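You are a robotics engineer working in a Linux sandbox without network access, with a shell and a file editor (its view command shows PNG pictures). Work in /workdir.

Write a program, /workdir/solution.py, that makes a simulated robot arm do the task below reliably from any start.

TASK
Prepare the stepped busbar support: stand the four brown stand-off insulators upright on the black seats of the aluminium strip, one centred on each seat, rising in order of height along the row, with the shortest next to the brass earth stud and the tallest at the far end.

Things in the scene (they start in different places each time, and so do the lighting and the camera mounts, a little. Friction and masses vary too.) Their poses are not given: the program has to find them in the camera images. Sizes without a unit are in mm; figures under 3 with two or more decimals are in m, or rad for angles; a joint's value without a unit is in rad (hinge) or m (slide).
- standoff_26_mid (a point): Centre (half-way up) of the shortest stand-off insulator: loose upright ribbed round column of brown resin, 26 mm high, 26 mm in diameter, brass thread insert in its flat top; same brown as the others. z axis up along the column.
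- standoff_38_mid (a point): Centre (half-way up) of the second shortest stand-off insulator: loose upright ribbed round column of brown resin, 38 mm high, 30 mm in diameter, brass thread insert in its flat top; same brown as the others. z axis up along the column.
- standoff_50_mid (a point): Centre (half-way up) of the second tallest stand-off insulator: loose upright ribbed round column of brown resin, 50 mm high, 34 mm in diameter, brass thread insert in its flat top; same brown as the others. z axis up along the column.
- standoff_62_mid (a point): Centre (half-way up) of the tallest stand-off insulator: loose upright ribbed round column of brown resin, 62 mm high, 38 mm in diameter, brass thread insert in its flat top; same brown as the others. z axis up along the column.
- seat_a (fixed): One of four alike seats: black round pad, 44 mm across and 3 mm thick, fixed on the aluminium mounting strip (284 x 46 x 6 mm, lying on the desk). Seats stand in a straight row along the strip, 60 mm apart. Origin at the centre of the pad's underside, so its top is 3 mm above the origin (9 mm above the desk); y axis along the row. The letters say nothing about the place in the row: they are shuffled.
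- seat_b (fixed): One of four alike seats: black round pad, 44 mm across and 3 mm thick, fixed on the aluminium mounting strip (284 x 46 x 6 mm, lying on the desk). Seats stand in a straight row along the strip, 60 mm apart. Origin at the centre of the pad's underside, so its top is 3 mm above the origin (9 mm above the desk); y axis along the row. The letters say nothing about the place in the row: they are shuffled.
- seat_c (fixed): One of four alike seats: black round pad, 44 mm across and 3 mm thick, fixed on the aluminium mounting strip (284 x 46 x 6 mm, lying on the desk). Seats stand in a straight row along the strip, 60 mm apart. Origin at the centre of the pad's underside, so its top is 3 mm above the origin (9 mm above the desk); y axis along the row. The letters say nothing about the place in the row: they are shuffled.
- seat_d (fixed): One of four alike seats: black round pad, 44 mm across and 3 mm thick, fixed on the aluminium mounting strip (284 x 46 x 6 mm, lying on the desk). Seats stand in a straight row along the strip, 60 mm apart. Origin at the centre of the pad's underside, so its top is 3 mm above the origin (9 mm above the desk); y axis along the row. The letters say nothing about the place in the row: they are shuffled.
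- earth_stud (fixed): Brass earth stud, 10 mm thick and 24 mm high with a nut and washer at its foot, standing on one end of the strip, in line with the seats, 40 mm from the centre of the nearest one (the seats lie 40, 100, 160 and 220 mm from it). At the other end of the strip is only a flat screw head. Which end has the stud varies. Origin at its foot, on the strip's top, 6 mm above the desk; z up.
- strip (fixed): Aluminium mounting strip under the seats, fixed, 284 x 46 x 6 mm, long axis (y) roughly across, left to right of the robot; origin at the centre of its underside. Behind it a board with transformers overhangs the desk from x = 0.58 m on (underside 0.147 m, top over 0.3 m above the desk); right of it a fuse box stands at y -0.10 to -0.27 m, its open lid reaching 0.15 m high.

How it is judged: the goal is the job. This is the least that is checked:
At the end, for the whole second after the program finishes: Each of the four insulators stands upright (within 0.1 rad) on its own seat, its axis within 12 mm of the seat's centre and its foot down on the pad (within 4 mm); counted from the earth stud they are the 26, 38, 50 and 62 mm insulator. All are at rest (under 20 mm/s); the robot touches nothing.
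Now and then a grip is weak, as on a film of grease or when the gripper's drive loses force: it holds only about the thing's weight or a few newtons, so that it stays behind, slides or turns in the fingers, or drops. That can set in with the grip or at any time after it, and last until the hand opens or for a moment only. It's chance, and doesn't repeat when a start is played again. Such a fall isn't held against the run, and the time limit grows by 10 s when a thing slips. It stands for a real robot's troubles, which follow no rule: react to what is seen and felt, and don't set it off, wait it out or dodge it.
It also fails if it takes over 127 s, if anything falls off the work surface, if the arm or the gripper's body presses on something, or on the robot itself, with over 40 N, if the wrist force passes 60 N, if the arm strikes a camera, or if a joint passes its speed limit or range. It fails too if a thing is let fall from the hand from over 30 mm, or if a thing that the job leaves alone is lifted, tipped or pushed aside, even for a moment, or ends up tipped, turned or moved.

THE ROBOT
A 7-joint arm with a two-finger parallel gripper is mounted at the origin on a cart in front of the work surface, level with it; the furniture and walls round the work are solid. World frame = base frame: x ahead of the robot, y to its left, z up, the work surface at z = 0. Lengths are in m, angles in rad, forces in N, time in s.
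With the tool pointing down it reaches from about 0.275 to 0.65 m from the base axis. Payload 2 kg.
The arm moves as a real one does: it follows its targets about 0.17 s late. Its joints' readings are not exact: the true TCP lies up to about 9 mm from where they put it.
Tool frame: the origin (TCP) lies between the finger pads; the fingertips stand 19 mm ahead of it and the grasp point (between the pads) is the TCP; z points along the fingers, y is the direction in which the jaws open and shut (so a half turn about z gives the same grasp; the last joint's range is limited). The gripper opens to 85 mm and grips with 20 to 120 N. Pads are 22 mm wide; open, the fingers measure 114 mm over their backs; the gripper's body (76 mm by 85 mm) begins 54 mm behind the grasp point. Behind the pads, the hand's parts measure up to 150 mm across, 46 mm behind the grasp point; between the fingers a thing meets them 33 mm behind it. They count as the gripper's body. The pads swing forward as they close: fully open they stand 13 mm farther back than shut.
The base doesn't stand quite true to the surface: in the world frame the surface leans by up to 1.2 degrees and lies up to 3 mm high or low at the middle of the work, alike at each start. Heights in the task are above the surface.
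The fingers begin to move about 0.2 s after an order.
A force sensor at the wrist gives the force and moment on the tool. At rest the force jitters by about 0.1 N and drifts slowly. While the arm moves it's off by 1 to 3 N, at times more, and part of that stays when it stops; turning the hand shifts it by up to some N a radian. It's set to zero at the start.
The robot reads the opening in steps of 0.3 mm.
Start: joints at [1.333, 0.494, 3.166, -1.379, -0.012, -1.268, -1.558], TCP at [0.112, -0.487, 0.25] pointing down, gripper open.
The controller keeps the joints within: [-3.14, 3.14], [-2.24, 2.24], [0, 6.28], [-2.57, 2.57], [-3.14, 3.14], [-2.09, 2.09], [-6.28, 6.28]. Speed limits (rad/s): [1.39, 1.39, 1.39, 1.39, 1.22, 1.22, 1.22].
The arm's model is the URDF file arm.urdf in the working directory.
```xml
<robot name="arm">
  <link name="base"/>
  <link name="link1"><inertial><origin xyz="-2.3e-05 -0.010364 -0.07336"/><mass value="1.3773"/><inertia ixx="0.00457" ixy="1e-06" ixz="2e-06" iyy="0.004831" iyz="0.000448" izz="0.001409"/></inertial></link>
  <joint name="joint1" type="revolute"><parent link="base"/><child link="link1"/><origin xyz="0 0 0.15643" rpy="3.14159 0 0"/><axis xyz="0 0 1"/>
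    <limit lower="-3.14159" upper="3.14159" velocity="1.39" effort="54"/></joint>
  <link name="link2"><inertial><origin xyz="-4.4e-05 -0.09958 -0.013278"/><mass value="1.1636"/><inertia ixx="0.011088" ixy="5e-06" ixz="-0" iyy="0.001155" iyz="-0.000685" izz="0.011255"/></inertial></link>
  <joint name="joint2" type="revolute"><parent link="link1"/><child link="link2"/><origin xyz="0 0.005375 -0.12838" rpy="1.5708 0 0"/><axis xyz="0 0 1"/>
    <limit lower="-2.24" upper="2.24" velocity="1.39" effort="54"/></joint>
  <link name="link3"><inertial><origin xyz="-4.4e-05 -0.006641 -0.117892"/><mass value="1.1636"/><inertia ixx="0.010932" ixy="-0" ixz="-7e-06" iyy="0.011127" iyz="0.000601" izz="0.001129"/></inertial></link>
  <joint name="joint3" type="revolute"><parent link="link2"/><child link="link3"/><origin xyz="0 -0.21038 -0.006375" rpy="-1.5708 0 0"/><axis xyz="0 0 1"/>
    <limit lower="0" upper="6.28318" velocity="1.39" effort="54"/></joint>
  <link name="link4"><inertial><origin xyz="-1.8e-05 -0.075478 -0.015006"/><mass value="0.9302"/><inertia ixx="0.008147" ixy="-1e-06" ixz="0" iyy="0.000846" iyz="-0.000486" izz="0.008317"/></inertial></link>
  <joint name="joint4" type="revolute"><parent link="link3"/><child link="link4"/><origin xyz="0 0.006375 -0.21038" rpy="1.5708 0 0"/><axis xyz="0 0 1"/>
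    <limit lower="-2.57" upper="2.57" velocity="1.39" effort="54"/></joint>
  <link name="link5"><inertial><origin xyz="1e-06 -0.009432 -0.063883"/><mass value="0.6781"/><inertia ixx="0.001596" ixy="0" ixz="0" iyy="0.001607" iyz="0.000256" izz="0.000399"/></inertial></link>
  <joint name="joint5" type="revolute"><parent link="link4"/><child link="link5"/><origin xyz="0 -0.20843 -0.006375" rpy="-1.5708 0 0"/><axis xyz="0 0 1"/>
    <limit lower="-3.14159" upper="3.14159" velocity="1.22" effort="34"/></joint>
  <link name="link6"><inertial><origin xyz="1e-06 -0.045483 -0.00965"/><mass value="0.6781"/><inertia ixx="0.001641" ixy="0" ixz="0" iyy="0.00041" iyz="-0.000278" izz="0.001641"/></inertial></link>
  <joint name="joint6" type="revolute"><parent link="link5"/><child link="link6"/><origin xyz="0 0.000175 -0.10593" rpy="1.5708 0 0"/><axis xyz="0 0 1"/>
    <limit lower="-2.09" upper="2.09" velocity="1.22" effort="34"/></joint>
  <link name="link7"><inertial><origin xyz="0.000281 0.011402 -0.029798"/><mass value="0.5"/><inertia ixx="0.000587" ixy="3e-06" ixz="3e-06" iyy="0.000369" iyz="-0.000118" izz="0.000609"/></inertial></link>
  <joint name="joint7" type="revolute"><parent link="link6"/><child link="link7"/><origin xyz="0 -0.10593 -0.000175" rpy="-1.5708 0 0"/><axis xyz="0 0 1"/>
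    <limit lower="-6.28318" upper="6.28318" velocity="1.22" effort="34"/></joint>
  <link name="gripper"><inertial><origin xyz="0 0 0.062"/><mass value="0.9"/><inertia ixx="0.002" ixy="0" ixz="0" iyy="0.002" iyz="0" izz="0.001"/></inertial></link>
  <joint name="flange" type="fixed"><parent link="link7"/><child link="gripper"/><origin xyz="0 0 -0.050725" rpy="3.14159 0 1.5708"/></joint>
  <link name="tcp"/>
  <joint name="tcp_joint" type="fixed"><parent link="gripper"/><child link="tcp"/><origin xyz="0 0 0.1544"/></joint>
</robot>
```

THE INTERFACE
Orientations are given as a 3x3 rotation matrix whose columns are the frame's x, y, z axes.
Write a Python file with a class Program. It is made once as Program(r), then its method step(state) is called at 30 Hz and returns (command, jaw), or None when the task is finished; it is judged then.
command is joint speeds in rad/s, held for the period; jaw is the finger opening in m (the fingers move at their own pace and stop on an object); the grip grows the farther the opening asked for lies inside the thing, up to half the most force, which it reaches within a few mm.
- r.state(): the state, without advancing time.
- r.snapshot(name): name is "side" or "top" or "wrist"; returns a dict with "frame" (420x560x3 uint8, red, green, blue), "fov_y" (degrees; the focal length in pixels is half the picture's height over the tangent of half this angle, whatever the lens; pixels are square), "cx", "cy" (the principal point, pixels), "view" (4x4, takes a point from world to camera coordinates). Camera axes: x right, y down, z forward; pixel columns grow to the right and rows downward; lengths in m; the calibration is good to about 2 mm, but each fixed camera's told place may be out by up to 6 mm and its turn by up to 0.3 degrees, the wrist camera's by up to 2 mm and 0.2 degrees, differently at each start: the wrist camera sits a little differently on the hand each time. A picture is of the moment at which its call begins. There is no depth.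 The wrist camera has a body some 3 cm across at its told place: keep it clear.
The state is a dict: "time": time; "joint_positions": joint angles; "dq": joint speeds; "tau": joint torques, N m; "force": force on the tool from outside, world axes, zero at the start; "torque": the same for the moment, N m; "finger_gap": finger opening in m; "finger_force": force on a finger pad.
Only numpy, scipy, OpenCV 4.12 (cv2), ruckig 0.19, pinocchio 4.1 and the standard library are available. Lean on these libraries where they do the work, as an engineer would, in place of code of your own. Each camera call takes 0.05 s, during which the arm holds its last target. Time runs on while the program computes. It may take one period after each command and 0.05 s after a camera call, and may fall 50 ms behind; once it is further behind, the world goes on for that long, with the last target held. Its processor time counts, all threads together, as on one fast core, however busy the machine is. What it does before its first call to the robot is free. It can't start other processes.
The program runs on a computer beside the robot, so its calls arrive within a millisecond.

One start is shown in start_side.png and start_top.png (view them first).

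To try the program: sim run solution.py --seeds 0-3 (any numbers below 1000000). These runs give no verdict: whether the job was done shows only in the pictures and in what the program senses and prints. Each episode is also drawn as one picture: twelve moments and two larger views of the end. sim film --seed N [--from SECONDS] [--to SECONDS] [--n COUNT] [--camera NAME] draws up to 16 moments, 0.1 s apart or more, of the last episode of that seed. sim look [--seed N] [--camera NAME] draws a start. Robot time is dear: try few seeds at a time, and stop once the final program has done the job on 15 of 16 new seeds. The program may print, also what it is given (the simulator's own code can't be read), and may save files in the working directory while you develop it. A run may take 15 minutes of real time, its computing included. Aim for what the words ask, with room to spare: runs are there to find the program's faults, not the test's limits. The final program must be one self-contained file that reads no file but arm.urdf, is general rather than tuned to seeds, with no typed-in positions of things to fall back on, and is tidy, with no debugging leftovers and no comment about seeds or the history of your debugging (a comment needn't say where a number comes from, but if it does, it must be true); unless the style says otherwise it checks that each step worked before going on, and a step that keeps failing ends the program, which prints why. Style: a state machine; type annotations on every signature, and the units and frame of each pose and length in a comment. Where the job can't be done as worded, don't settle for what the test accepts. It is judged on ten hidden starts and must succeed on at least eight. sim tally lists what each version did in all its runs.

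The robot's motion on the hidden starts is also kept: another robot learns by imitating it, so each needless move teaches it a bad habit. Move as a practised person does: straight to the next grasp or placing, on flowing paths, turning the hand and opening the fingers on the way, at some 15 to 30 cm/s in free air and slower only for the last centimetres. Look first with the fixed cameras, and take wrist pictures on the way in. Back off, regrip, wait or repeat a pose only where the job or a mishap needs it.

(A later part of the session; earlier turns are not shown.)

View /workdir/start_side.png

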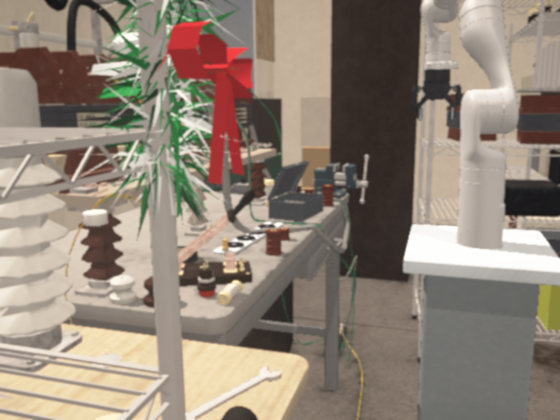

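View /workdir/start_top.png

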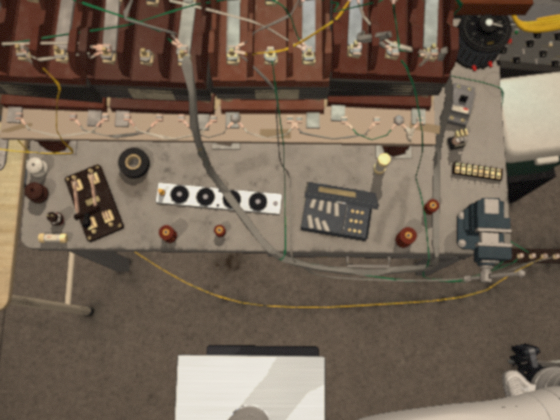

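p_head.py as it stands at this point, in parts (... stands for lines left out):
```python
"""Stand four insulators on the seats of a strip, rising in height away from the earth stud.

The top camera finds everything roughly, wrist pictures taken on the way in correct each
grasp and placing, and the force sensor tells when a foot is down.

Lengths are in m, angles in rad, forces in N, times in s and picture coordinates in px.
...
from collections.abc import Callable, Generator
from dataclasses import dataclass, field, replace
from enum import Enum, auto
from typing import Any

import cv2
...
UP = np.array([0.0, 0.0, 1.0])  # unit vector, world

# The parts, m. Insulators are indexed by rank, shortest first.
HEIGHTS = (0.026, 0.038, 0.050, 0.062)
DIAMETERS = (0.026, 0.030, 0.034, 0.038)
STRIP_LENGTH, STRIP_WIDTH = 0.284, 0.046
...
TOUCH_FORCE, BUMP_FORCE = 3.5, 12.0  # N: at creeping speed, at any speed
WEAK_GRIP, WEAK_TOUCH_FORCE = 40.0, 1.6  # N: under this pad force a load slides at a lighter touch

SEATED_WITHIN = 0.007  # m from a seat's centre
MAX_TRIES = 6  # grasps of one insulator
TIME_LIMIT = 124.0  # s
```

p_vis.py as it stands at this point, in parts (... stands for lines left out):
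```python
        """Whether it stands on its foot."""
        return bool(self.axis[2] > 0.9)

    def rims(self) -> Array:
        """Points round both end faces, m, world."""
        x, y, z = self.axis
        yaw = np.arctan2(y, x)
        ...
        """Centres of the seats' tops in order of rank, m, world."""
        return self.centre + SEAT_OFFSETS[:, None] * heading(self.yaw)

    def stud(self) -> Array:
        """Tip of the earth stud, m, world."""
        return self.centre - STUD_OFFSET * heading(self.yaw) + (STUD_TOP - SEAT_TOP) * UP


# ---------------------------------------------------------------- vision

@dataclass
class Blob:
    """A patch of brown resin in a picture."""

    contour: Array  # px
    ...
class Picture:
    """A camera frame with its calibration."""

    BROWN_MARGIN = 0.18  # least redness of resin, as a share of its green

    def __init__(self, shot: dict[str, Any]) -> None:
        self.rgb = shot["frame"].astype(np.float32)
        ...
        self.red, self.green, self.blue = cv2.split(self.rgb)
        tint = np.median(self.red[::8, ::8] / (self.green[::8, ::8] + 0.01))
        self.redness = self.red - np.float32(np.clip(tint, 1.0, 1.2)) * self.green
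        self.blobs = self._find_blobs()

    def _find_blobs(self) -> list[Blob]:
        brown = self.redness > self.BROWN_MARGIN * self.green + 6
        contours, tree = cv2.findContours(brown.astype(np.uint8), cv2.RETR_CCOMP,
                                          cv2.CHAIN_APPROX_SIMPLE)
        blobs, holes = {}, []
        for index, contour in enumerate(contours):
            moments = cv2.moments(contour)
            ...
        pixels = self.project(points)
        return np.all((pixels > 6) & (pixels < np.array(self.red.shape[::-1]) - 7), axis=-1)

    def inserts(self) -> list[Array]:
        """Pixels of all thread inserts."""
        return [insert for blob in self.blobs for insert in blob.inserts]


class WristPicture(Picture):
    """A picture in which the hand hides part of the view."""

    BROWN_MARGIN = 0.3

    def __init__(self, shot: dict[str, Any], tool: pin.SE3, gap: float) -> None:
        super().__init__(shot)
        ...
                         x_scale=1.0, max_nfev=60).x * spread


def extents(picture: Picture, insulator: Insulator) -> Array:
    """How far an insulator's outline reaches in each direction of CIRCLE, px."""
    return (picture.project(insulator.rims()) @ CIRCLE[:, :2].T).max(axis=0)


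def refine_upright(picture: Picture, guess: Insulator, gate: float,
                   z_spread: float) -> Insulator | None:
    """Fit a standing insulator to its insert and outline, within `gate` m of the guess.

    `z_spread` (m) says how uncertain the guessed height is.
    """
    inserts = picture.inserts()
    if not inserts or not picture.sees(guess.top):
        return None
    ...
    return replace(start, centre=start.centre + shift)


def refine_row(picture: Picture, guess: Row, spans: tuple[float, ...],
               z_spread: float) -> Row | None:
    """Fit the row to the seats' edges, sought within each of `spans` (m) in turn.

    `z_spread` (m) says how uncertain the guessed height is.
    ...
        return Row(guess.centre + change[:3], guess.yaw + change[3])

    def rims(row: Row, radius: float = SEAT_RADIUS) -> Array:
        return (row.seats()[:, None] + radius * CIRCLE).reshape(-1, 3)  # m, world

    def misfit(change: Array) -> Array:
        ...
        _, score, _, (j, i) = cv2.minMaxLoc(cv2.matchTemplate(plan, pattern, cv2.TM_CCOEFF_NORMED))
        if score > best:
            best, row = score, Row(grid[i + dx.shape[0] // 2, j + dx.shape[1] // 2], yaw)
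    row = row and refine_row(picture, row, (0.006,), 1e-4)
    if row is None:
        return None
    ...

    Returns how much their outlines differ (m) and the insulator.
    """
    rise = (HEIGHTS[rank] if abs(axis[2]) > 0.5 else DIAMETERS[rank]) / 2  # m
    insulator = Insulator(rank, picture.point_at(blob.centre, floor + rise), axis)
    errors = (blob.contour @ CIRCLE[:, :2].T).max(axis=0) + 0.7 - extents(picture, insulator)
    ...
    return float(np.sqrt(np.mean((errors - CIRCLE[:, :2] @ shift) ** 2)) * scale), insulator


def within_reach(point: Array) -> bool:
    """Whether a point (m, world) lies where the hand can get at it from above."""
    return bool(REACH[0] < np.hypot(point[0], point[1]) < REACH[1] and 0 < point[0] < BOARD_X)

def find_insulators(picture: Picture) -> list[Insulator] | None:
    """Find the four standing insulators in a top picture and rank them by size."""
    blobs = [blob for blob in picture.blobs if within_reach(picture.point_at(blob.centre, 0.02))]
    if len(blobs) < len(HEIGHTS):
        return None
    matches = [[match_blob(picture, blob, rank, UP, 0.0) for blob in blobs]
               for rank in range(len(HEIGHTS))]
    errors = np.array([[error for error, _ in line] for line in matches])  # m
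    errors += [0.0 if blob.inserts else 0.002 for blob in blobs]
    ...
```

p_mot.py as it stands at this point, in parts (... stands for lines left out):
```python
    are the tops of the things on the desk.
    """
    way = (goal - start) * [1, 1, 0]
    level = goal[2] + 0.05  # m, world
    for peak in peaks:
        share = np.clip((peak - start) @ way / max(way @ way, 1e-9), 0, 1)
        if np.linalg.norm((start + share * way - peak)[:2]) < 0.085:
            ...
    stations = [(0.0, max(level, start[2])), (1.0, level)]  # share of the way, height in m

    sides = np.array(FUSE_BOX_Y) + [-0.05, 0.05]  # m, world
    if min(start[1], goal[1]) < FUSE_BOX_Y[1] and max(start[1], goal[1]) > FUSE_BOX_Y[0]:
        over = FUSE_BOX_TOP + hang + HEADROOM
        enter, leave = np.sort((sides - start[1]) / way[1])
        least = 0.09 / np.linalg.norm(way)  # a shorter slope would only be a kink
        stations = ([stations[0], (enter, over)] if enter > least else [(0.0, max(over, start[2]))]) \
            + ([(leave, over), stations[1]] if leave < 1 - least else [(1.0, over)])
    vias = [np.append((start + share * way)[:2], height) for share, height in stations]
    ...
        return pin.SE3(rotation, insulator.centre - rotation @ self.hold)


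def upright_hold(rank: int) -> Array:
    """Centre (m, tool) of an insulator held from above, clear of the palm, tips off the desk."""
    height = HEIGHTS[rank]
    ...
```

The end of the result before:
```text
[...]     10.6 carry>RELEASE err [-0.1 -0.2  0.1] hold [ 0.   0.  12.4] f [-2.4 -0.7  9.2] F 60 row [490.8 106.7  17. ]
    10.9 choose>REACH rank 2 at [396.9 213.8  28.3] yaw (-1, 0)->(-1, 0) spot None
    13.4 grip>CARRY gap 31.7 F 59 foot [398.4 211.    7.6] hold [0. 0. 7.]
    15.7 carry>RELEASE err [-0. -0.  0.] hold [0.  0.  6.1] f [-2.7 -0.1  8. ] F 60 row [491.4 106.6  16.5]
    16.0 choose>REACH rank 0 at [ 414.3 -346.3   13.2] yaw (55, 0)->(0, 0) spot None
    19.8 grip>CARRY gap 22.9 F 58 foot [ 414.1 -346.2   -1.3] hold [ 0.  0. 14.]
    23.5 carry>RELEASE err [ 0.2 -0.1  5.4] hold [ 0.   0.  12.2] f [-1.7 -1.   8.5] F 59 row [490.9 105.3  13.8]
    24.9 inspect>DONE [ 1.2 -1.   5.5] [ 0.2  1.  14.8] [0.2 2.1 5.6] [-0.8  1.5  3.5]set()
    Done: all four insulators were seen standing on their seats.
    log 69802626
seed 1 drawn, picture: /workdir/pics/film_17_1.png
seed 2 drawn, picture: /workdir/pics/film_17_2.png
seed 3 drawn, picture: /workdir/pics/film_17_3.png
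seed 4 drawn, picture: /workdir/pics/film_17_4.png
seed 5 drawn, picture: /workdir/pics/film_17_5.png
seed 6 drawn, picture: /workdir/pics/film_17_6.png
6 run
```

```bash
cd /workdir; python3 pv.py 72859275 19 27; cat > weak.py <<'E'
import pickle,sys,glob,numpy as np
for h in sys.argv[1:]:
    log,pics=pickle.load(open(f'd/r{h}.pkl','rb'))
    w=[(round(st['time'],1),round(st['finger_force'])) for n,st,q,j in log if n=='carry' and st['finger_force']<50]
    print(h,w[::8])
E
python3 weak.py 72859275 77703777 75875080 78925682 76678815 69802626
```

View /workdir/m.png

View /workdir/pics/film_17_1.png

```text
72859275 []
77703777 []
75875080 [(8.6, 46), (8.9, 15), (9.2, 15), (9.4, 15), (9.8, 15), (10.0, 15), (10.3, 15)]
78925682 [(14.1, 15)]
76678815 []
69802626 []
```

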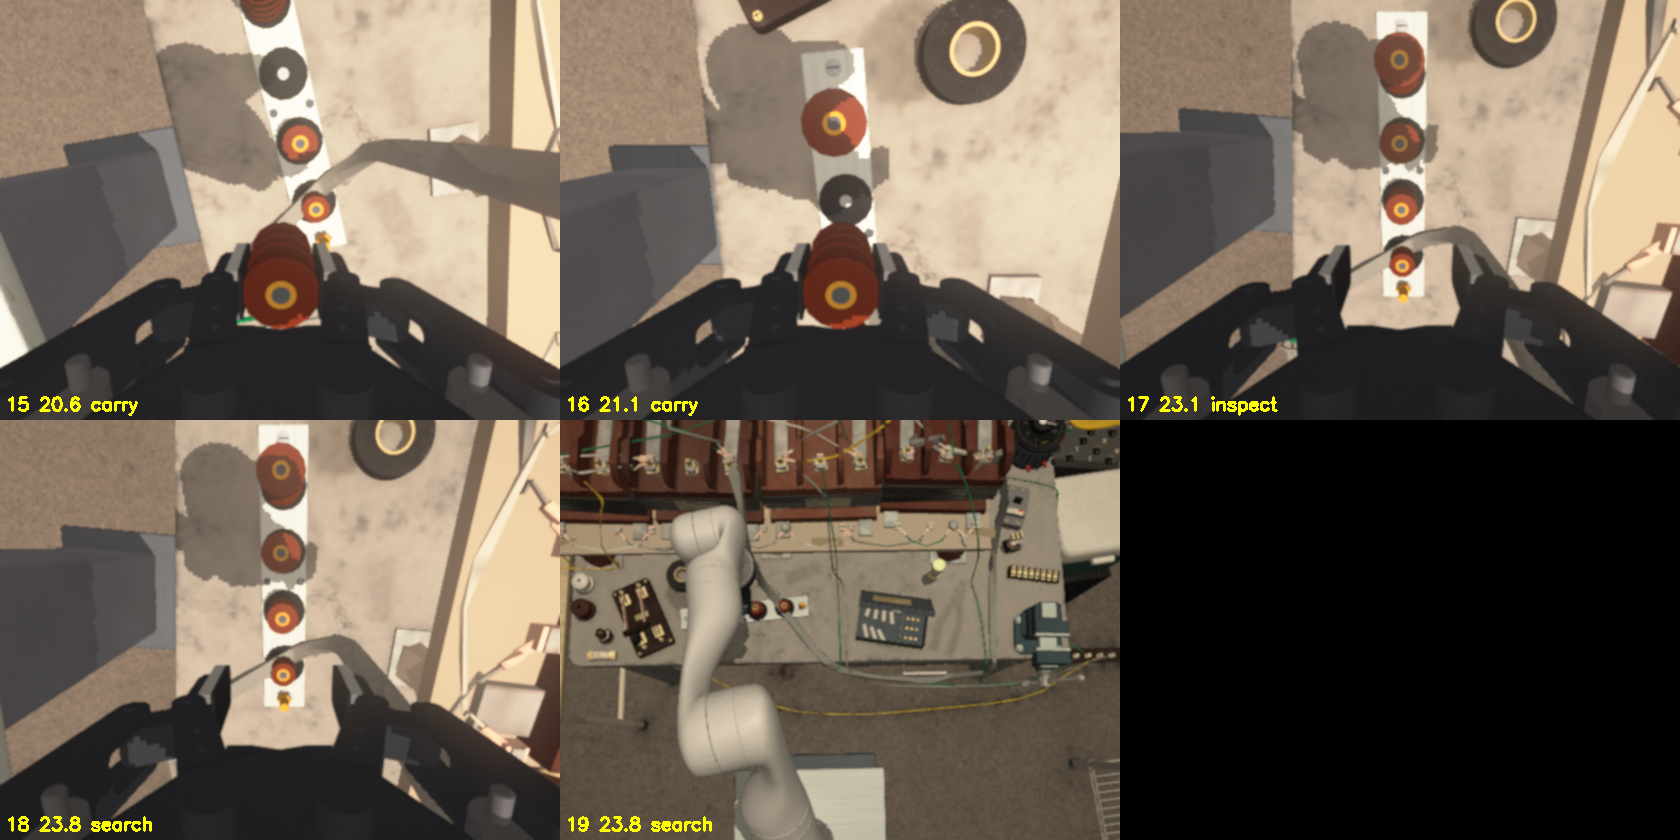

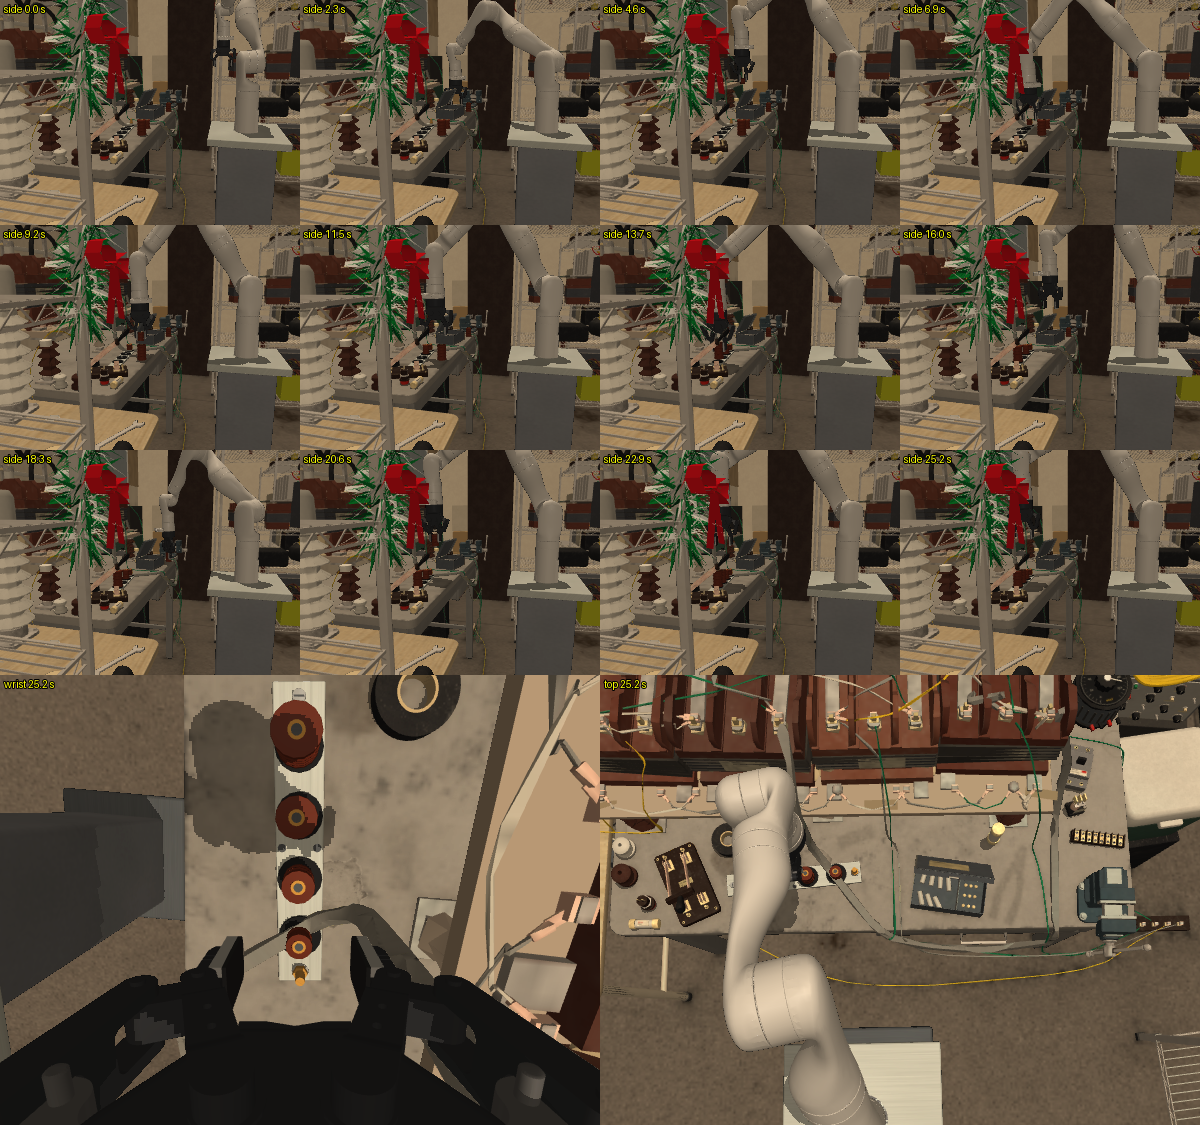

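```bash
cd /workdir; python3 - <<'E'
import re
def sub(s,a,b):
    assert a in s,a
    return s.replace(a,b)
def between(s,a,b,new):
    i=s.index(a);j=s.index(b,i) if b else len(s)
    return s[:i]+new+s[j:]
# ---- head
s=open('p_head.py').read()
s=sub(s,"MAX_TRIES = 6","MAX_TRIES = 8")
s=sub(s,"\nSEATED_WITHIN","""LEAN = np.pi / 4  # rad: the hand leans from one side to the other to stand an insulator up
LEAN_ZONE_Y = (FUSE_BOX_Y[1] + 0.20, FUSE_BOX_Y[1] + 0.27)  # m, world: room to lean both ways
VIEW_HEIGHT = 0.205  # m, world, of the TCP when looking round

SEATED_WITHIN""")
s=sub(s,"the force sensor tells when a foot is down.","the force sensor tells when a foot is down. An insulator that slips\nout of the hand is looked for, stood up if it has toppled, and grasped again.")
open('p_head.py','w').write(s)
# ---- vision
s=open('p_vis.py').read()
s=sub(s,'''    def rims(self) -> Array:
        """Points round both''','''    @property
    def lying(self) -> bool:
        """Whether it lies on its side."""
        return bool(abs(self.axis[2]) < 0.5)

    @property
    def rise(self) -> float:
        """Height of its centre above what it rests on, m."""
        return (self.diameter if self.lying else self.height) / 2

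    def surface(self) -> Array:
        """Points all over its side, m, world."""
        return np.linspace(*np.split(self.rims()[::2], 2), 4).reshape(-1, 3)

    def distance_to(self, points: Array) -> float:
        """Least distance (m) of the points (m, world) from it."""
        along = (points - self.centre) @ self.axis
        across = np.linalg.norm(points - self.centre - along[:, None] * self.axis, axis=1)
        return float(np.maximum(abs(along) - self.height / 2, across - self.diameter / 2).min())

    def rims(self) -> Array:
        """Points round both''')
s=sub(s,'''(STUD_TOP - SEAT_TOP) * UP
''','''(STUD_TOP - SEAT_TOP) * UP

    def carries(self, point: Array) -> bool:
        """Whether a point (m, world) is over the strip."""
        offset = point - self.centre
        return bool(abs(offset @ heading(self.yaw)) < STRIP_LENGTH / 2
                    and abs(offset @ heading(self.yaw + np.pi / 2)) < STRIP_WIDTH / 2)
''')
s=sub(s,'''    BROWN_MARGIN = 0.18  # least redness of resin, as a share of its green
''','''    MAX_HUE = 1.0  # of resin, on a scale from red (0) to yellow (1)
''')
s=sub(s,"    BROWN_MARGIN = 0.3\n","    MAX_HUE = 0.42\n")
s=between(s,"        self.blobs = self._find_blobs()","        blobs, holes",'''        self.brown = ((self.redness > 0.18 * self.green + 6)
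                      & (self.green - self.blue < self.MAX_HUE * (self.red - self.blue)))
        self.inserts = [insert for blob in self.blobs([]) for insert in blob.inserts]  # px

    def blobs(self, known: list[Insulator]) -> list[Blob]:
        """The brown patches, apart from those of the known insulators."""
        mask = self.brown.astype(np.uint8)
        for item in known:
            if self.sees(item.rims()).any():
                outline = cv2.convexHull(np.int32(self.project(item.rims()).round()))
                cv2.fillConvexPoly(mask, outline, 0)
                cv2.polylines(mask, [outline], True, 0, 3)
        contours, tree = cv2.findContours(mask, cv2.RETR_CCOMP, cv2.CHAIN_APPROX_SIMPLE)
''')
s=between(s,"\n    def inserts(self)","\n\nclass WristPicture",'''
    def scale(self, point: Array) -> float:
        """Size of a pixel (m) at a point (m, world)."""
        return float(np.linalg.norm(point - self.eye) / self.focal)
''')
s=sub(s,"picture.inserts()","picture.inserts")
s=sub(s,"picture.blobs if","picture.blobs([])\n             if")
s=sub(s,'''guess: Row, spans: tuple[float, ...],
               z_spread: float) -> Row | None:
    """Fit the row to the seats' edges, sought within each of `spans` (m) in turn.''','''guess: Row, vacant: list[int], spans: tuple[float, ...],
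               z_spread: float) -> Row | None:
    """Fit the row to the vacant seats' edges, sought within each of `spans` (m) in turn.''')
s=sub(s,"row.seats()[:, None] + radius","row.seats()[vacant, None] + radius")
s=sub(s,"refine_row(picture, row, (0.006,)","refine_row(picture, row, list(RANKS), (0.006,)")
s=between(s,"    rise = (HEIGHTS","def within_reach",'''    item = Insulator(rank, np.zeros(3), axis)
    item.centre = picture.point_at(blob.centre, floor + item.rise)
    errors = extents(blob.contour) + 0.7 - extents(picture.project(item.rims()))  # px
    shift = 2 * errors @ CIRCLE[:, :2] / len(CIRCLE)  # px
    item.centre = picture.point_at(blob.centre + shift, floor + item.rise)
    misfit = np.sqrt(np.mean((errors - CIRCLE[:, :2] @ shift) ** 2))  # px
    return float(misfit * picture.scale(item.centre)), item


def turn_to_insert(picture: Picture, item: Insulator) -> Insulator | None:
    """Tell top from foot by the brass in the end that faces the camera, if one does."""
    facing = item if item.axis @ (picture.eye - item.centre) > 0 else replace(item, axis=-item.axis)
    slant = facing.axis @ unit(picture.eye - facing.top)
    if slant < 0.22:
        return None
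    face = np.zeros(picture.red.shape, np.uint8)
    cv2.fillConvexPoly(face, np.int32(picture.project(facing.rims()[:len(CIRCLE)]).round()), 1)
    red, green, blue = picture.rgb[face > 0].T
    brass = (red > 1.6 * blue + 5) & (green - blue > 0.45 * (red - blue))
    return facing if brass.mean() > 0.025 else replace(facing, axis=-facing.axis)


''')
s=between(s,"def extents(","def refine_upright",'''def extents(pixels: Array) -> Array:
    """How far the pixels reach in each direction of CIRCLE, px."""
    return (pixels @ CIRCLE[:, :2].T).max(axis=0)


''')
s=s.replace("range(len(HEIGHTS))","RANKS")
open('p_vis.py','w').write(s)
s=open('p_head.py').read()
s=sub(s,"HEIGHTS = (","RANKS = range(4)\nHEIGHTS = (")
open('p_head.py','w').write(s)
# ---- motion / planning
s=open('p_mot.py').read()
s=sub(s,'''    level = goal[2] + 0.05  # m, world
''','''    if np.linalg.norm(way) < 0.006:
        return []
    level = goal[2] + 0.05  # m, world
''')
s=between(s,"        stations = ([stations[0]","    vias =",'''        ascent = [stations[0], (enter, over)] if enter > least else [(0.0, max(over, start[2]))]
        descent = [(leave, over), stations[1]] if leave < 1 - least else [(1.0, over)]
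        stations = ascent + descent
''')
s=sub(s,"min(start[1], goal[1]) < FUSE_BOX_Y[1] and max(start[1], goal[1]) > FUSE_BOX_Y[0]","min(start[1], goal[1]) < FUSE_BOX_Y[1] and max(start[1], goal[1]) > FUSE_BOX_Y[0]")
s=between(s,"def upright_hold",None,'''def hold_for(item: Insulator, rotation: Array) -> Array:
    """Where (m, tool) to have an insulator's centre: clear of the palm, fingertips off the desk."""
    low = TIP_AHEAD + 0.008  # least height of the TCP above the desk, m
    back = -rotation[:, 2]
    end = item.axis * np.sign(np.round(item.axis @ back, 1))  # towards the end nearer the hand
    side = unit(back - (back @ end) * end) if abs(back @ end) < 0.9 else np.zeros(3)
    along = max(low, item.height - 0.018) - item.height / 2  # m
    return -(along * end + (low - 0.002 - item.diameter / 2) * side) @ rotation


def turn_angle(first: Array, second: Array) -> float:
    """Angle between two orientations, rad."""
    return float(np.linalg.norm(pin.log3(first.T @ second)))


class Planner:
    """Weighs the ways of moving one insulator. Costs are in m of extra travel."""

    def __init__(self, item: Insulator, others: list[Insulator], row: Row, tool: pin.SE3) -> None:
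        """`tool` is the present TCP pose, m, world."""
        self.item, self.row, self.tool = item, row, tool
        self.obstacles = np.vstack([KEEP_OUT, row.stud() + 0.005 * CIRCLE]
                                   + [other.surface() for other in others])  # m, world
        self.square = row.yaw % np.pi - np.pi / 2  # rad, world: jaws across the row

    def best(self) -> tuple[float, Job]:
        """The cheapest job and its cost, which is infinite if there is no room for any."""
        options = [self.seating()] if self.item.upright else self.rightings()
        cost, job = min(options, key=lambda option: option[0])
        return cost + float(np.linalg.norm(self.item.centre - self.tool.translation)), job

    def crowding(self, rotation: Array, hold: Array, where: Insulator, slack: float) -> float:
        """Cost of lack of room round the hand, open by `slack` m; `hold` in m, tool."""
        tool = pin.SE3(rotation, where.centre - rotation @ hold)  # m, world
        room = clearance(tool, where.diameter + slack, self.obstacles)
        return 100 * (SAFE_CLEARANCE - room) if room > -0.004 else np.inf

    def blocked(self, where: Insulator) -> bool:
        """Whether something else is where the insulator is to go."""
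        return where.distance_to(self.obstacles) < 0.004

    def seating(self) -> tuple[float, Job]:
        """Move the standing insulator to its seat, turning the hand no more than need be."""
        item, seated = self.item, self.row.seated(self.item.rank)
        rotations = [hand_rotation(self.square + yaw) for yaw in np.radians(np.arange(-88, 89, 8))]
        hold = hold_for(item, rotations[0])
        grasps = [self.crowding(r, hold, item, GRASP_SLACK) + 0.1 * turn_angle(self.tool.rotation, r)
                  for r in rotations]
        grasp = rotations[int(np.argmin(grasps))]
        places = [self.crowding(r, hold, seated, RELEASE_SLACK) + 0.05 * turn_angle(grasp, r)
                  + 0.08 * turn_angle(hand_rotation(self.square), r) ** 2 for r in rotations]
        cost = np.inf if self.blocked(seated) else min(grasps) + min(places)
        return cost, Job(item.rank, grasp, hold, rotations[int(np.argmin(places))])

    def rightings(self) -> Generator[tuple[float, Job], None, None]:
        """Ways to bring a toppled insulator a step nearer to standing in front of the strip.

        A leaning grasp turns it up by a quarter turn. A straight grasp only moves it to
        where there is room to lean.
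        """
        item = self.item
        if item.lying:
            across = np.arctan2(item.axis[1], item.axis[0]) % np.pi - np.pi / 2  # rad, world
            yaws = [across, across - np.copysign(np.pi, across)]
        else:
            yaws = np.radians(np.arange(-90, 91, 30))
        for yaw, lean in product(yaws, (0.0, LEAN, -LEAN)):
            grasp, place = hand_rotation(yaw, lean), hand_rotation(0.0, -lean)
            axis = place @ grasp.T @ item.axis
            if lean and (abs(yaw) > 0.3 or axis[2] < item.axis[2] + 0.5
                         or outside_lean_zone(item.centre) > 0.01):
                continue
            hold = hold_for(item, grasp)
            cost = (self.crowding(grasp, hold, item, GRASP_SLACK) + (1.0 if lean else 5.0)
                    + 0.1 * turn_angle(self.tool.rotation, grasp))
            for ahead, aside in product((0.07, 0.08, 0.09), np.arange(-0.1, 0.101, 0.02)):  # m
                spot = Insulator(item.rank, self.row.centre - ahead * heading(self.square)
                                 + aside * heading(self.row.yaw), axis)
                spot.centre += (spot.rise - SEAT_TOP) * UP
                stray = outside_lean_zone(spot.centre)
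                extra = 10 * ahead + 100 * stray + self.crowding(place, hold, spot, RELEASE_SLACK)
                if not lean:
                    leaning = hand_rotation(0.0, np.copysign(LEAN, axis[1]))
                    extra += min(3.0, self.crowding(leaning, hold_for(spot, leaning), spot,
                                                    GRASP_SLACK))
                if self.blocked(spot) or (lean and stray):
                    extra = np.inf
                yield cost + extra, Job(item.rank, grasp, hold, place, spot)


def outside_lean_zone(point: Array) -> float:
    """How far (m) a point (m, world) is from where the hand has room to lean."""
    return max(LEAN_ZONE_Y[0] - point[1], point[1] - LEAN_ZONE_Y[1], 0.0)
''')
open('p_mot.py','w').write(s)
s=open('p_head.py').read()
s=sub(s,"from typing","from itertools import product\nfrom typing")
open('p_head.py','w').write(s)
s=open('p_vis.py').read()
s=sub(s,'''    def stud(self)''','''    def seated(self, rank: int) -> Insulator:
        """An insulator as it should end up."""
        return Insulator(rank, self.seats()[rank] + HEIGHTS[rank] / 2 * UP)

    def stud(self)''')
open('p_vis.py','w').write(s)
E
cat > p_prog.py <<'E'


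# ---------------------------------------------------------------- state machine

class State(Enum):
    """The steps of the job."""

    SURVEY = auto()
    CHOOSE = auto()
    REACH = auto()
    GRIP = auto()
    CARRY = auto()
    RELEASE = auto()
    SEARCH = auto()
    INSPECT = auto()
    DONE = auto()


class Ending(Enum):
    """How a move came to its end."""

    ARRIVED = auto()
    TOUCHED = auto()
    WEAKENED = auto()  # the grip lost its force during the lift
    LOST = auto()


class Failure(Exception):
    """A step has failed for good."""


Step = Generator[Command, None, State]  # yields a command each period, returns the next state
Action = Generator[Command, None, None]

RESTING_AXES = [UP] + [heading(yaw) for yaw in np.radians(np.arange(0, 180, 4))]  # world


class Program:
    """The state machine."""

    def __init__(self, r: Any) -> None:
        self.robot = r
        self.arm = Arm()
        self.sensed: dict[str, Any] = r.state()
        self.arm.target = np.array(self.sensed["joint_positions"], dtype=float)
        self.jaw = min(float(self.sensed["finger_gap"]), 0.085)  # opening asked for, m
        self.row: Row
        self.job: Job
        self.row_z_spread = 0.005  # m, how uncertain the seats' height still is
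        self.insulators: list[Insulator] = []
        self.origins: list[Array] = []  # where their feet stood at first, m, world
        self.held: int | None = None  # rank of the insulator in the hand
        self.sought: set[int] = set()  # ranks that the wrist camera has yet to confirm
        self.tries = [0 for _ in RANKS]
        self.commands = self.run()

    def step(self, state: dict[str, Any]) -> Command | None:
        """The command for this period, or None at the end."""
        self.sensed = state
        return next(self.commands, None)

    def run(self) -> Action:
        """Go from state to state until the job is done or has failed."""
        handlers: dict[State, Callable[[], Step]] = {
            State.SURVEY: self.survey, State.CHOOSE: self.choose, State.REACH: self.reach,
            State.GRIP: self.grip, State.CARRY: self.carry, State.RELEASE: self.release,
            State.SEARCH: self.search, State.INSPECT: self.inspect}
        state = State.SURVEY
        try:
            while state is not State.DONE:
                if self.sensed["time"] > TIME_LIMIT:
                    raise Failure("out of time")
                state = yield from handlers[state]()
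            print("Done: all four insulators were seen standing on their seats.")
        except Failure as failure:
            print(f"Stopped in {state.name}: {failure}.")

    # ------------------------------------------------------------ states

    def survey(self) -> Step:
        """Find the strip, its stud and the insulators with the top camera."""
        for _ in range(5):
            picture = Picture(self.robot.snapshot("top"))
            row, insulators = find_row(picture), find_insulators(picture)
            if row and insulators:
                self.row, self.insulators = row, insulators
                self.origins = [item.foot for item in insulators]
                return State.CHOOSE
            yield self.hold_still()
        raise Failure(f"the top camera shows no {'four insulators' if row else 'strip with a stud'}")

    def choose(self) -> Step:
        """Take next the nearest insulator that leaves the hand room at both ends."""
        plans = [Planner(item, self.others({item.rank}), self.row, self.commanded_pose()).best()
                 for item in self.insulators if not self.is_seated(item)]
        if not plans:
            return State.INSPECT
        cost, self.job = min(plans, key=lambda plan: plan[0])
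        if not np.isfinite(cost):
            raise Failure(f"there is no room to move {name(self.job.rank)}")
        self.tries[self.job.rank] += 1
        if self.tries[self.job.rank] > MAX_TRIES:
            raise Failure(f"{name(self.job.rank)} is not on its seat after {MAX_TRIES} tries")
        yield self.hold_still()
        return State.REACH

    def reach(self) -> Step:
        """Bring the open hand round the insulator, correcting by wrist pictures on the way."""
        job = self.job
        self.sought = {job.rank}

        def goal() -> pin.SE3:
            return job.tool_pose(job.grasp, self.insulators[job.rank])  # m, world

        start = self.commanded_pose()
        vias = route(start.translation, goal().translation, TIP_AHEAD, self.peaks())
        ending = yield from self.follow(Path(start, vias, goal(), near=0.03), goal,
                                        (0.17, 0.09, 0.045), DIAMETERS[job.rank] + GRASP_SLACK)
        if ending is Ending.TOUCHED:
            short = np.linalg.norm(self.measured_pose().translation - goal().translation)  # m
            print(f"The hand touched something {1000 * short:.0f} mm before {name(job.rank)}.")
            yield from self.lift(0.008 if short < 0.008 else 0.04)
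            if short >= 0.008:
                self.sought = {job.rank}
        return State.SEARCH if self.sought else State.GRIP

    def grip(self) -> Step:
        """Close the fingers and check by their gap that they hold the insulator."""
        item = self.insulators[self.job.rank]
        self.jaw = item.diameter - 0.014
        deadline = self.sensed["time"] + 1.5  # s
        gaps = []  # m
        while self.sensed["time"] < deadline:
            yield self.hold_still()
            gaps.append(self.sensed["finger_gap"])
            if gaps[-1] < item.diameter + 0.006 and len(gaps) > 3 and np.ptp(gaps[-3:]) < 0.0004:
                break
        if abs(gaps[-1] + PAD_GIVE - item.diameter) > 0.003:
            print(f"The fingers closed to {1000 * gaps[-1]:.0f} mm, not on {name(item.rank)}.")
            self.sought = {item.rank}
            return State.SEARCH
        if self.tries[item.rank] == 1:
            self.origins[item.rank] = item.foot
        self.held = item.rank
        return State.CARRY

    def carry(self) -> Step:
        """Carry the insulator to its place and lower it until it is felt to touch."""
        job, item = self.job, self.insulators[self.job.rank]
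        overshoot = 0.02  # m below the expected touch at which to give up

        def goal() -> pin.SE3:
            pose = job.tool_pose(job.place, job.spot or self.row.seated(job.rank))
            return pin.SE3(pose.rotation, pose.translation - overshoot * UP)  # m, world

        start = self.commanded_pose()
        hang = job.hold[2] + item.height / 2  # m
        vias = route(start.translation, goal().translation + overshoot * UP, hang, self.peaks())
        creep = overshoot + (0.014 if job.spot else 0.008)  # m
        ending = yield from self.follow(Path(start, vias, goal(), overshoot + 0.03, creep), goal,
                                        (0.18, 0.075), self.jaw, can_put_back=job.spot is not item)
        if ending is Ending.WEAKENED:
            print(f"The grip on {name(job.rank)} gave way in the lift; putting it back.")
            job.spot, job.place = item, job.grasp
            return State.CARRY
        if ending is Ending.LOST:
            print(f"Lost hold of {name(job.rank)}; looking for it.")
            item.centre = np.append(self.measured_pose().translation[:2], item.centre[2])
            self.sought = {job.rank}
            return State.SEARCH
        if ending is Ending.ARRIVED:
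            raise Failure(f"nothing was felt under {name(job.rank)}")
        miss = self.measured_pose().translation - goal().translation - overshoot * UP  # m, world
        if np.linalg.norm(miss) > 0.025:
            print(f"Bumped into something while carrying {name(job.rank)}.")
            self.tries[job.rank] += 1
            if self.tries[job.rank] > MAX_TRIES:
                raise Failure(f"the way of {name(job.rank)} stays blocked")
            yield from self.lift(0.03)
            return State.CARRY
        return State.RELEASE

    def release(self) -> Step:
        """Open the fingers and note where the insulator was left."""
        job = self.job
        meant = job.spot or self.row.seated(job.rank)
        centre = np.append(self.measured_pose().act(job.hold)[:2], meant.centre[2])  # m, world
        self.insulators[job.rank] = replace(meant, centre=centre)
        yield from self.open_hand(RELEASE_SLACK)
        return State.CHOOSE

    def search(self) -> Step:
        """Find again each insulator that is not where it was thought to be."""
        yield from self.open_hand(GRASP_SLACK)
        while self.sought:
            rank = min(self.sought)
            places = [self.insulators[rank].centre, self.row.centre, self.origins[rank]]  # m, world
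            for _ in range(7):
                item, certain = yield from self.watch(rank)
                if certain:
                    break
                item = item or self.locate(Picture(self.robot.snapshot("top")), rank, RESTING_AXES)
                if item is None and not places:
                    break
                yield from self.move_high(vantage(item or Insulator(rank, places.pop(0))))
            if not certain:
                raise Failure(f"{name(rank)} cannot be found at rest within reach")
            self.insulators[rank] = item
            self.sought.discard(rank)
        return State.CHOOSE

    def inspect(self) -> Step:
        """Withdraw to where the wrist camera sees the whole row, and check every seat."""
        rotation = self.commanded_pose().rotation
        position = np.append(self.row.centre[:2], VIEW_HEIGHT) + 0.04 * rotation[:, 0]  # m, world
        position[0] = min(position[0], BOARD_X - 0.09)
        yield from self.move_high(pin.SE3(rotation, position))
        self.sought = set(RANKS)
        self.look()
        if self.sought:
            return State.SEARCH
        return State.DONE if all(map(self.is_seated, self.insulators)) else State.CHOOSE

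    # ------------------------------------------------------------ beliefs

    def others(self, ranks: set[int | None]) -> list[Insulator]:
        """The insulators apart from the given ones."""
        return [item for item in self.insulators if item.rank not in ranks]

    def is_seated(self, item: Insulator) -> bool:
        """Whether an insulator stands centred on its own seat."""
        error = item.centre - self.row.seated(item.rank).centre  # m, world
        return item.upright and bool(np.hypot(error[0], error[1]) < SEATED_WITHIN)

    def peaks(self) -> list[Array]:
        """Highest points of the stud and of the insulators not in the hand, m, world."""
        return [self.row.stud()] + [item.centre + item.rise * UP for item in self.others({self.held})]

    def floor(self, point: Array) -> float:
        """Height of the strip or the desk under a point, all in m, world."""
        if self.row.carries(point):
            return float(self.row.centre[2])
        known = np.array(self.origins + [self.row.centre - SEAT_TOP * UP])  # m, world
        weights = 1 / (np.sum((known - point)[:, :2] ** 2, axis=1) + 0.05 ** 2)
        return float(np.average(known[:, 2], weights=weights))

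    def look(self) -> WristPicture:
        """Take a wrist picture and update whatever it shows well."""
        self.sensed = self.robot.state()
        picture = WristPicture(self.robot.snapshot("wrist"), self.measured_pose(),
                               self.sensed["finger_gap"])
        self.update_row(picture)
        for item in self.others({self.held}):
            if not item.upright:
                fitted = self.locate(picture, item.rank, [item.axis])
            elif self.row.carries(item.centre):
                centre = np.append(item.centre[:2], self.row.centre[2] + item.rise)  # m, world
                fitted = refine_upright(picture, replace(item, centre=centre), 0.02, 0.0005)
            else:
                fitted = refine_upright(picture, item, 0.03, 0.004)
            if fitted and np.linalg.norm(fitted.centre - item.centre) < 0.035:
                self.insulators[item.rank] = fitted
                self.sought.discard(item.rank)
        if self.held is not None and self.insulators[self.held].upright:
            self.update_hold(picture)
        return picture

    def update_row(self, picture: WristPicture) -> None:
        """Correct the row by the vacant seats in view."""
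        vacant = [rank for rank, seat in enumerate(self.row.seats()) if picture.sees(seat)
                  and all(item.distance_to(seat[None]) > 0.01 for item in self.others({self.held}))]
        row = vacant and refine_row(picture, self.row, vacant, (0.012, 0.004),
                                    self.row_z_spread if len(vacant) > 1 else 0.0003)
        if row:
            self.row = row
            if len(vacant) > 2:
                self.row_z_spread = 0.001

    def update_hold(self, picture: WristPicture) -> None:
        """Tell from where its insert shows how far the insulator has slid down the fingers."""
        eye = picture.tool.actInv(picture.eye)  # m, tool
        for pixel in sorted(picture.inserts, key=lambda insert: -insert[1]):
            ray = picture.ray(pixel) @ picture.tool.rotation
            top = eye - ray * eye[0] / max(ray[0], 1e-3)  # m, tool
            depth = top[2] + HEIGHTS[self.job.rank] / 2  # of the centre, m, tool
            if abs(top[1]) < 0.005 and top[2] < TIP_AHEAD and depth > self.job.hold[2] - 0.004:
                self.job.hold[2] = depth
                return

    def locate(self, picture: Picture, rank: int, axes: list[Array]) -> Insulator | None:
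        """The best match in a picture for an insulator resting with one of the axes (world)."""
        best, found = 0.0035, None  # m of misfit
        for blob in picture.blobs(self.others(self.sought | {rank, self.held})):
            point = picture.point_at(blob.centre, 0.025)  # m, world
            area = blob.area * picture.scale(point) ** 2  # m^2
            if within_reach(point) and 0.4 < area / DIAMETERS[rank] ** 2 < 4:
                floor = self.floor(point)
                for axis in axes:
                    misfit, item = match_blob(picture, blob, rank, axis, floor)
                    if misfit < best and picture.sees(item.rims()).mean() > 0.85:
                        best, found = misfit, item
        return found

    def watch(self, rank: int) -> Generator[Command, None, tuple[Insulator | None, bool]]:
        """Look for an insulator with the wrist camera until it is seen at rest.

        Returns what was seen, and whether that is certain enough to grasp it by.
        """
        item = None
        for _ in range(8):
            for _ in range(7):
                yield self.hold_still()
            picture, before = self.look(), item
            item = self.locate(picture, rank, RESTING_AXES)
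            point = (item or self.insulators[rank]).centre  # m, world
            centre = np.append(point[:2], self.floor(point) + HEIGHTS[rank] / 2)  # m, world
            standing = None if item and item.lying else refine_upright(
                picture, Insulator(rank, centre), 0.015, 0.002)
            item = standing or item
            if item is None:
                break
            if before and np.linalg.norm(item.centre - before.centre) < 0.002:
                oriented = standing or turn_to_insert(picture, item)
                return oriented or item, oriented is not None
        return item, False

    # ------------------------------------------------------------ acting

    def measured_pose(self) -> pin.SE3:
        """TCP pose by the joints' readings, m, world."""
        return self.arm.pose(np.asarray(self.sensed["joint_positions"]))

    def commanded_pose(self) -> pin.SE3:
        """TCP pose the arm is heading for, m, world."""
        return self.arm.pose(self.arm.target)

    def hold_still(self) -> Command:
        """The command that leaves the arm where it is."""
        return np.zeros_like(self.arm.target), self.jaw

    def open_hand(self, slack: float) -> Action:
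        """Open the fingers `slack` m wider than the insulator, and wait until they are off it."""
        diameter = DIAMETERS[self.job.rank]
        self.jaw = diameter + slack
        deadline = self.sensed["time"] + 2.0  # s
        while self.sensed["finger_gap"] < diameter + 0.004:
            if self.sensed["time"] > deadline:
                raise Failure("the fingers do not open")
            yield self.hold_still()
        self.held = None

    def lift(self, height: float) -> Action:
        """Raise the hand by `height` m."""
        start = self.commanded_pose()
        goal = pin.SE3(start.rotation, start.translation + height * UP)  # m, world
        yield from self.follow(Path(start, [], goal), lambda: goal, (), self.jaw)

    def move_high(self, goal: pin.SE3) -> Action:
        """Rise clear of things and go on to a TCP pose (m, world) at viewing height."""
        start = self.commanded_pose()
        near_box = min(start.translation[1], goal.translation[1]) < FUSE_BOX_Y[1] + 0.08
        via = np.append(start.translation[:2], VIEW_HEIGHT - (0 if near_box else 0.06))  # m, world
        path = Path(start, [via] if via[2] > start.translation[2] + 0.012 else [], goal)
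        if (yield from self.follow(path, lambda: goal, (), self.jaw)) is not Ending.ARRIVED:
            raise Failure("the hand ran into something on its way up")

    def follow(self, path: Path, goal: Callable[[], pin.SE3], looks: tuple[float, ...], jaw: float,
               can_put_back: bool = False) -> Generator[Command, None, Ending]:
        """Run a path until its end, a touch or trouble with the grip.

        A wrist picture is taken at each of `looks` (m before the end) and the path is eased
        over to where `goal` (m, world) then lies. The fingers go to `jaw` (m) on the way.
        """
        correction = Glide(0.08, 0.5)
        pending = [left for left in looks if left < path.length - 0.03 or left == looks[-1]]
        forces = []  # N, world
        while not (path.finished and correction.resting):
            if path.length - path.left >= min(0.07, path.length / 3):
                self.jaw = jaw
            if pending and path.left < pending[0]:
                pending.pop(0)
                self.look()
                correction.aim(goal().translation - path.points[-1])
            before = self.commanded_pose().translation  # m, world
            speeds, share = self.arm.drive(
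                self.arm.solve(path.pose(path.clock + PERIOD, correction.advance())))
            path.clock += max(share, 0.2) * PERIOD
            yield speeds, self.jaw

            forces.append(np.asarray(self.sensed["force"]))
            push = forces[-1] - np.median(forces[-20:], axis=0)  # N, world
            weak = self.held is not None and self.sensed["finger_force"] < WEAK_GRIP
            slow = np.max(np.abs(self.sensed["dq"])) < 0.1 and path.left < 0.035
            if (np.linalg.norm(push) > BUMP_FORCE and path.clock > 0.4
                    or slow and push[2] > (WEAK_TOUCH_FORCE if weak else TOUCH_FORCE)):
                yield from self.ease_off()
                return Ending.TOUCHED
            now = self.commanded_pose().translation  # m, world
            lost = self.held is not None and self.sensed["finger_gap"] < DIAMETERS[self.held] - 0.008
            if lost or weak and can_put_back and np.linalg.norm((now - path.points[0])[:2]) < 0.02:
                yield from self.brake((now - before) / PERIOD)
                return Ending.LOST if lost else Ending.WEAKENED
        return Ending.ARRIVED

    def ease_off(self) -> Action:
        """Take the target back to where the arm is, so that it presses no further."""
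        joints, share = np.array(self.sensed["joint_positions"]), 0.0
        while share < 1:
            speeds, share = self.arm.drive(joints)
            yield speeds, self.jaw

    def brake(self, velocity: Array) -> Action:
        """Come smoothly to rest from a TCP velocity, m/s, world."""
        start, glide = self.commanded_pose(), Glide(2 * CRUISE, 2 * ACCELERATION)
        glide.brake(velocity)
        while not glide.resting:
            pose = pin.SE3(start.rotation, start.translation + glide.advance())  # m, world
            yield self.arm.drive(self.arm.solve(pose))[0], self.jaw
E
cat >> p_mot.py <<'E'


def vantage(item: Insulator) -> pin.SE3:
    """TCP pose (m, world) for a good look at an insulator, and into one end if it is lying."""
    yaw, back = 0.0, -0.03  # rad, world; m against tool x
    if item.lying:
        yaw = (np.arctan2(item.axis[1], item.axis[0]) - np.pi / 2 + 0.6) % np.pi - 0.6
        back = 0.08
    rotation = hand_rotation(yaw)
    x, y, _ = item.centre - back * rotation[:, 0]
    position = np.array([np.clip(x, 0.33, BOARD_X - 0.09), np.clip(y, -0.42, 0.42), VIEW_HEIGHT])
    return pin.SE3(rotation, position)


def name(rank: int) -> str:
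    """An insulator, in words."""
    return f"the {1000 * HEIGHTS[rank]:.0f} mm insulator"
E
sh mk.sh
cat > rep.py <<'E'
import pickle,glob,time
from solution import *
np.set_printoptions(precision=2,suppress=True,linewidth=200)
A=Arm();n=0;miss=[];nl=ok=0
for f in glob.glob('d/r*.pkl'):
    log,pics=pickle.load(open(f,'rb'))
    for k,(cam,st,c,cur,held,I,row,job) in enumerate(pics):
        if cam!='wrist':continue
        P=WristPicture(c,A.pose(st['joint_positions']),st['finger_gap'])
        for i in I:
            x=Insulator(*i)
            if x.rank==held or not x.upright or P.sees(x.rims()).mean()<.9:continue
            n+=1
            if not refine_upright(P,x,.03,.004):
                u=P.project(x.top);im=cv2.resize(cv2.getRectSubPix(c['frame'],(80,80),tuple(u))[...,::-1],(160,160));cv2.putText(im,cur+str(any(np.linalg.norm(u-v)<12 for v in P.inserts)),(0,12),0,.5,(0,255,0));miss.append(im)
print(n,len(miss))
while len(miss)%8:miss.append(0*miss[0])
cv2.imwrite('m.png',np.vstack([np.hstack(miss[k:k+8]) for k in range(0,len(miss),8)]))
A.target=np.array([-.3,.5,3.166,-1.6,0,-1,-1.9])
for l in(LEAN,-LEAN,0):
    g=pin.SE3(hand_rotation(0,l),np.array([.41,.13,.03]));print(A.can_reach(g),A.solve(g,14),g.act(np.array([-.065,0,-.135])))
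for yaw in(1.5,-1.57):
  row=Row(np.array([.49,.12,.014]),yaw)
  for r in RANKS:
    it=Insulator(r,np.array([.43,.05,.02]),heading(.4+2*r) if r!=2 else -UP)
    for k in range(5):
        t=time.time();c,j=Planner(it,[row.seated(o) for o in RANKS if o!=r],row,g).best()
        print(r,round(c,2),j.hold*1e3,j.spot,round(time.time()-t,3))
        if not j.spot:break
        it=j.spot
E
python3 rep.py
```

View /workdir/m.png

```text
169 1
True [-0.72  1.01  3.17 -1.51  0.59 -1.24 -4.22] [0.41 0.27 0.08]
True [ 0.2   0.89  3.17 -1.95 -1.11 -0.9  -1.94] [0.41 0.08 0.17]
True [-0.32  0.69  3.17 -1.91 -0.03 -0.55 -3.42] [0.41 0.2  0.17]
0 6.26 [ 0.  0. 12.] Insulator(rank=0, centre=array([0.4 , 0.11, 0.02]), axis=array([ 0., -1.,  0.])) 0.035
0 2.59 [-1.41 -0.   18.38] Insulator(rank=0, centre=array([0.4 , 0.11, 0.02]), axis=array([ 0., -0.,  1.])) 0.043
0 0.04 [ 0.  0. 14.] None 0.01
1 6.11 [ 0.  0. 10.] Insulator(rank=1, centre=array([0.41, 0.11, 0.02]), axis=array([-0., -1.,  0.])) 0.033
1 2.56 [ 1.41 -0.   12.73] Insulator(rank=1, centre=array([0.4 , 0.13, 0.02]), axis=array([ 0., -0.,  1.])) 0.047
1 0.02 [0. 0. 8.] None 0.013
2 6.14 [0. 0. 7.] Insulator(rank=2, centre=array([0.4 , 0.11, 0.03]), axis=array([ 0.,  0., -1.])) 0.144
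2 2.0 [ 0.71  0.   10.61] Insulator(rank=2, centre=array([0.4 , 0.11, 0.02]), axis=array([-0.,  1., -0.])) 0.167
2 1.91 [-0.71  0.   10.61] Insulator(rank=2, centre=array([0.41, 0.17, 0.03]), axis=array([-0.,  0.,  1.])) 0.054
2 0.04 [-0. -0.  7.] None 0.013
3 6.28 [0. 0. 6.] Insulator(rank=3, centre=array([0.4 , 0.15, 0.02]), axis=array([0., 1., 0.])) 0.044
3 2.0 [ 4.95  0.   13.44] Insulator(rank=3, centre=array([0.4 , 0.11, 0.04]), axis=array([-0.,  0.,  1.])) 0.05
3 0.06 [-0. -0. 13.] None 0.014
0 6.64 [ 0.  0. 12.] Insulator(rank=0, centre=array([0.4 , 0.16, 0.02]), axis=array([-0.,  1.,  0.])) 0.05
0 2.9 [ 1.41  0.   18.38] Insulator(rank=0, centre=array([0.4 , 0.12, 0.02]), axis=array([0., 0., 1.])) 0.07
0 0.02 [ 0. -0. 14.] None 0.015
1 inf [ 0.  0. 10.] Insulator(rank=1, centre=array([0.42, 0.22, 0.02]), axis=array([0., 1., 0.])) 0.05
1 5.99 [ 0.  0. 10.] Insulator(rank=1, centre=array([0.42, 0.14, 0.02]), axis=array([-0.,  1.,  0.])) 0.049
1 2.81 [-1.41  0.   12.73] Insulator(rank=1, centre=array([0.4 , 0.12, 0.02]), axis=array([-0.,  0.,  1.])) 0.048
1 0.02 [-0. -0.  8.] None 0.012
2 6.77 [0. 0. 7.] Insulator(rank=2, centre=array([0.4 , 0.16, 0.03]), axis=array([ 0.,  0., -1.])) 0.116
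2 1.91 [ 0.71  0.   10.61] Insulator(rank=2, centre=array([0.41, 0.14, 0.02]), axis=array([-0.,  1., -0.])) 0.175
2 3.09 [-0.71  0.   10.61] Insulator(rank=2, centre=array([0.41, 0.14, 0.03]), axis=array([-0.,  0.,  1.])) 0.063
2 0.06 [-0. -0.  7.] None 0.014
3 6.35 [0. 0. 6.] Insulator(rank=3, centre=array([0.4 , 0.16, 0.02]), axis=array([0., 1., 0.])) 0.048
3 2.23 [ 4.95  0.   13.44] Insulator(rank=3, centre=array([0.4 , 0.16, 0.04]), axis=array([-0.,  0.,  1.])) 0.048
3 0.03 [-0. -0. 13.] None 0.014
```

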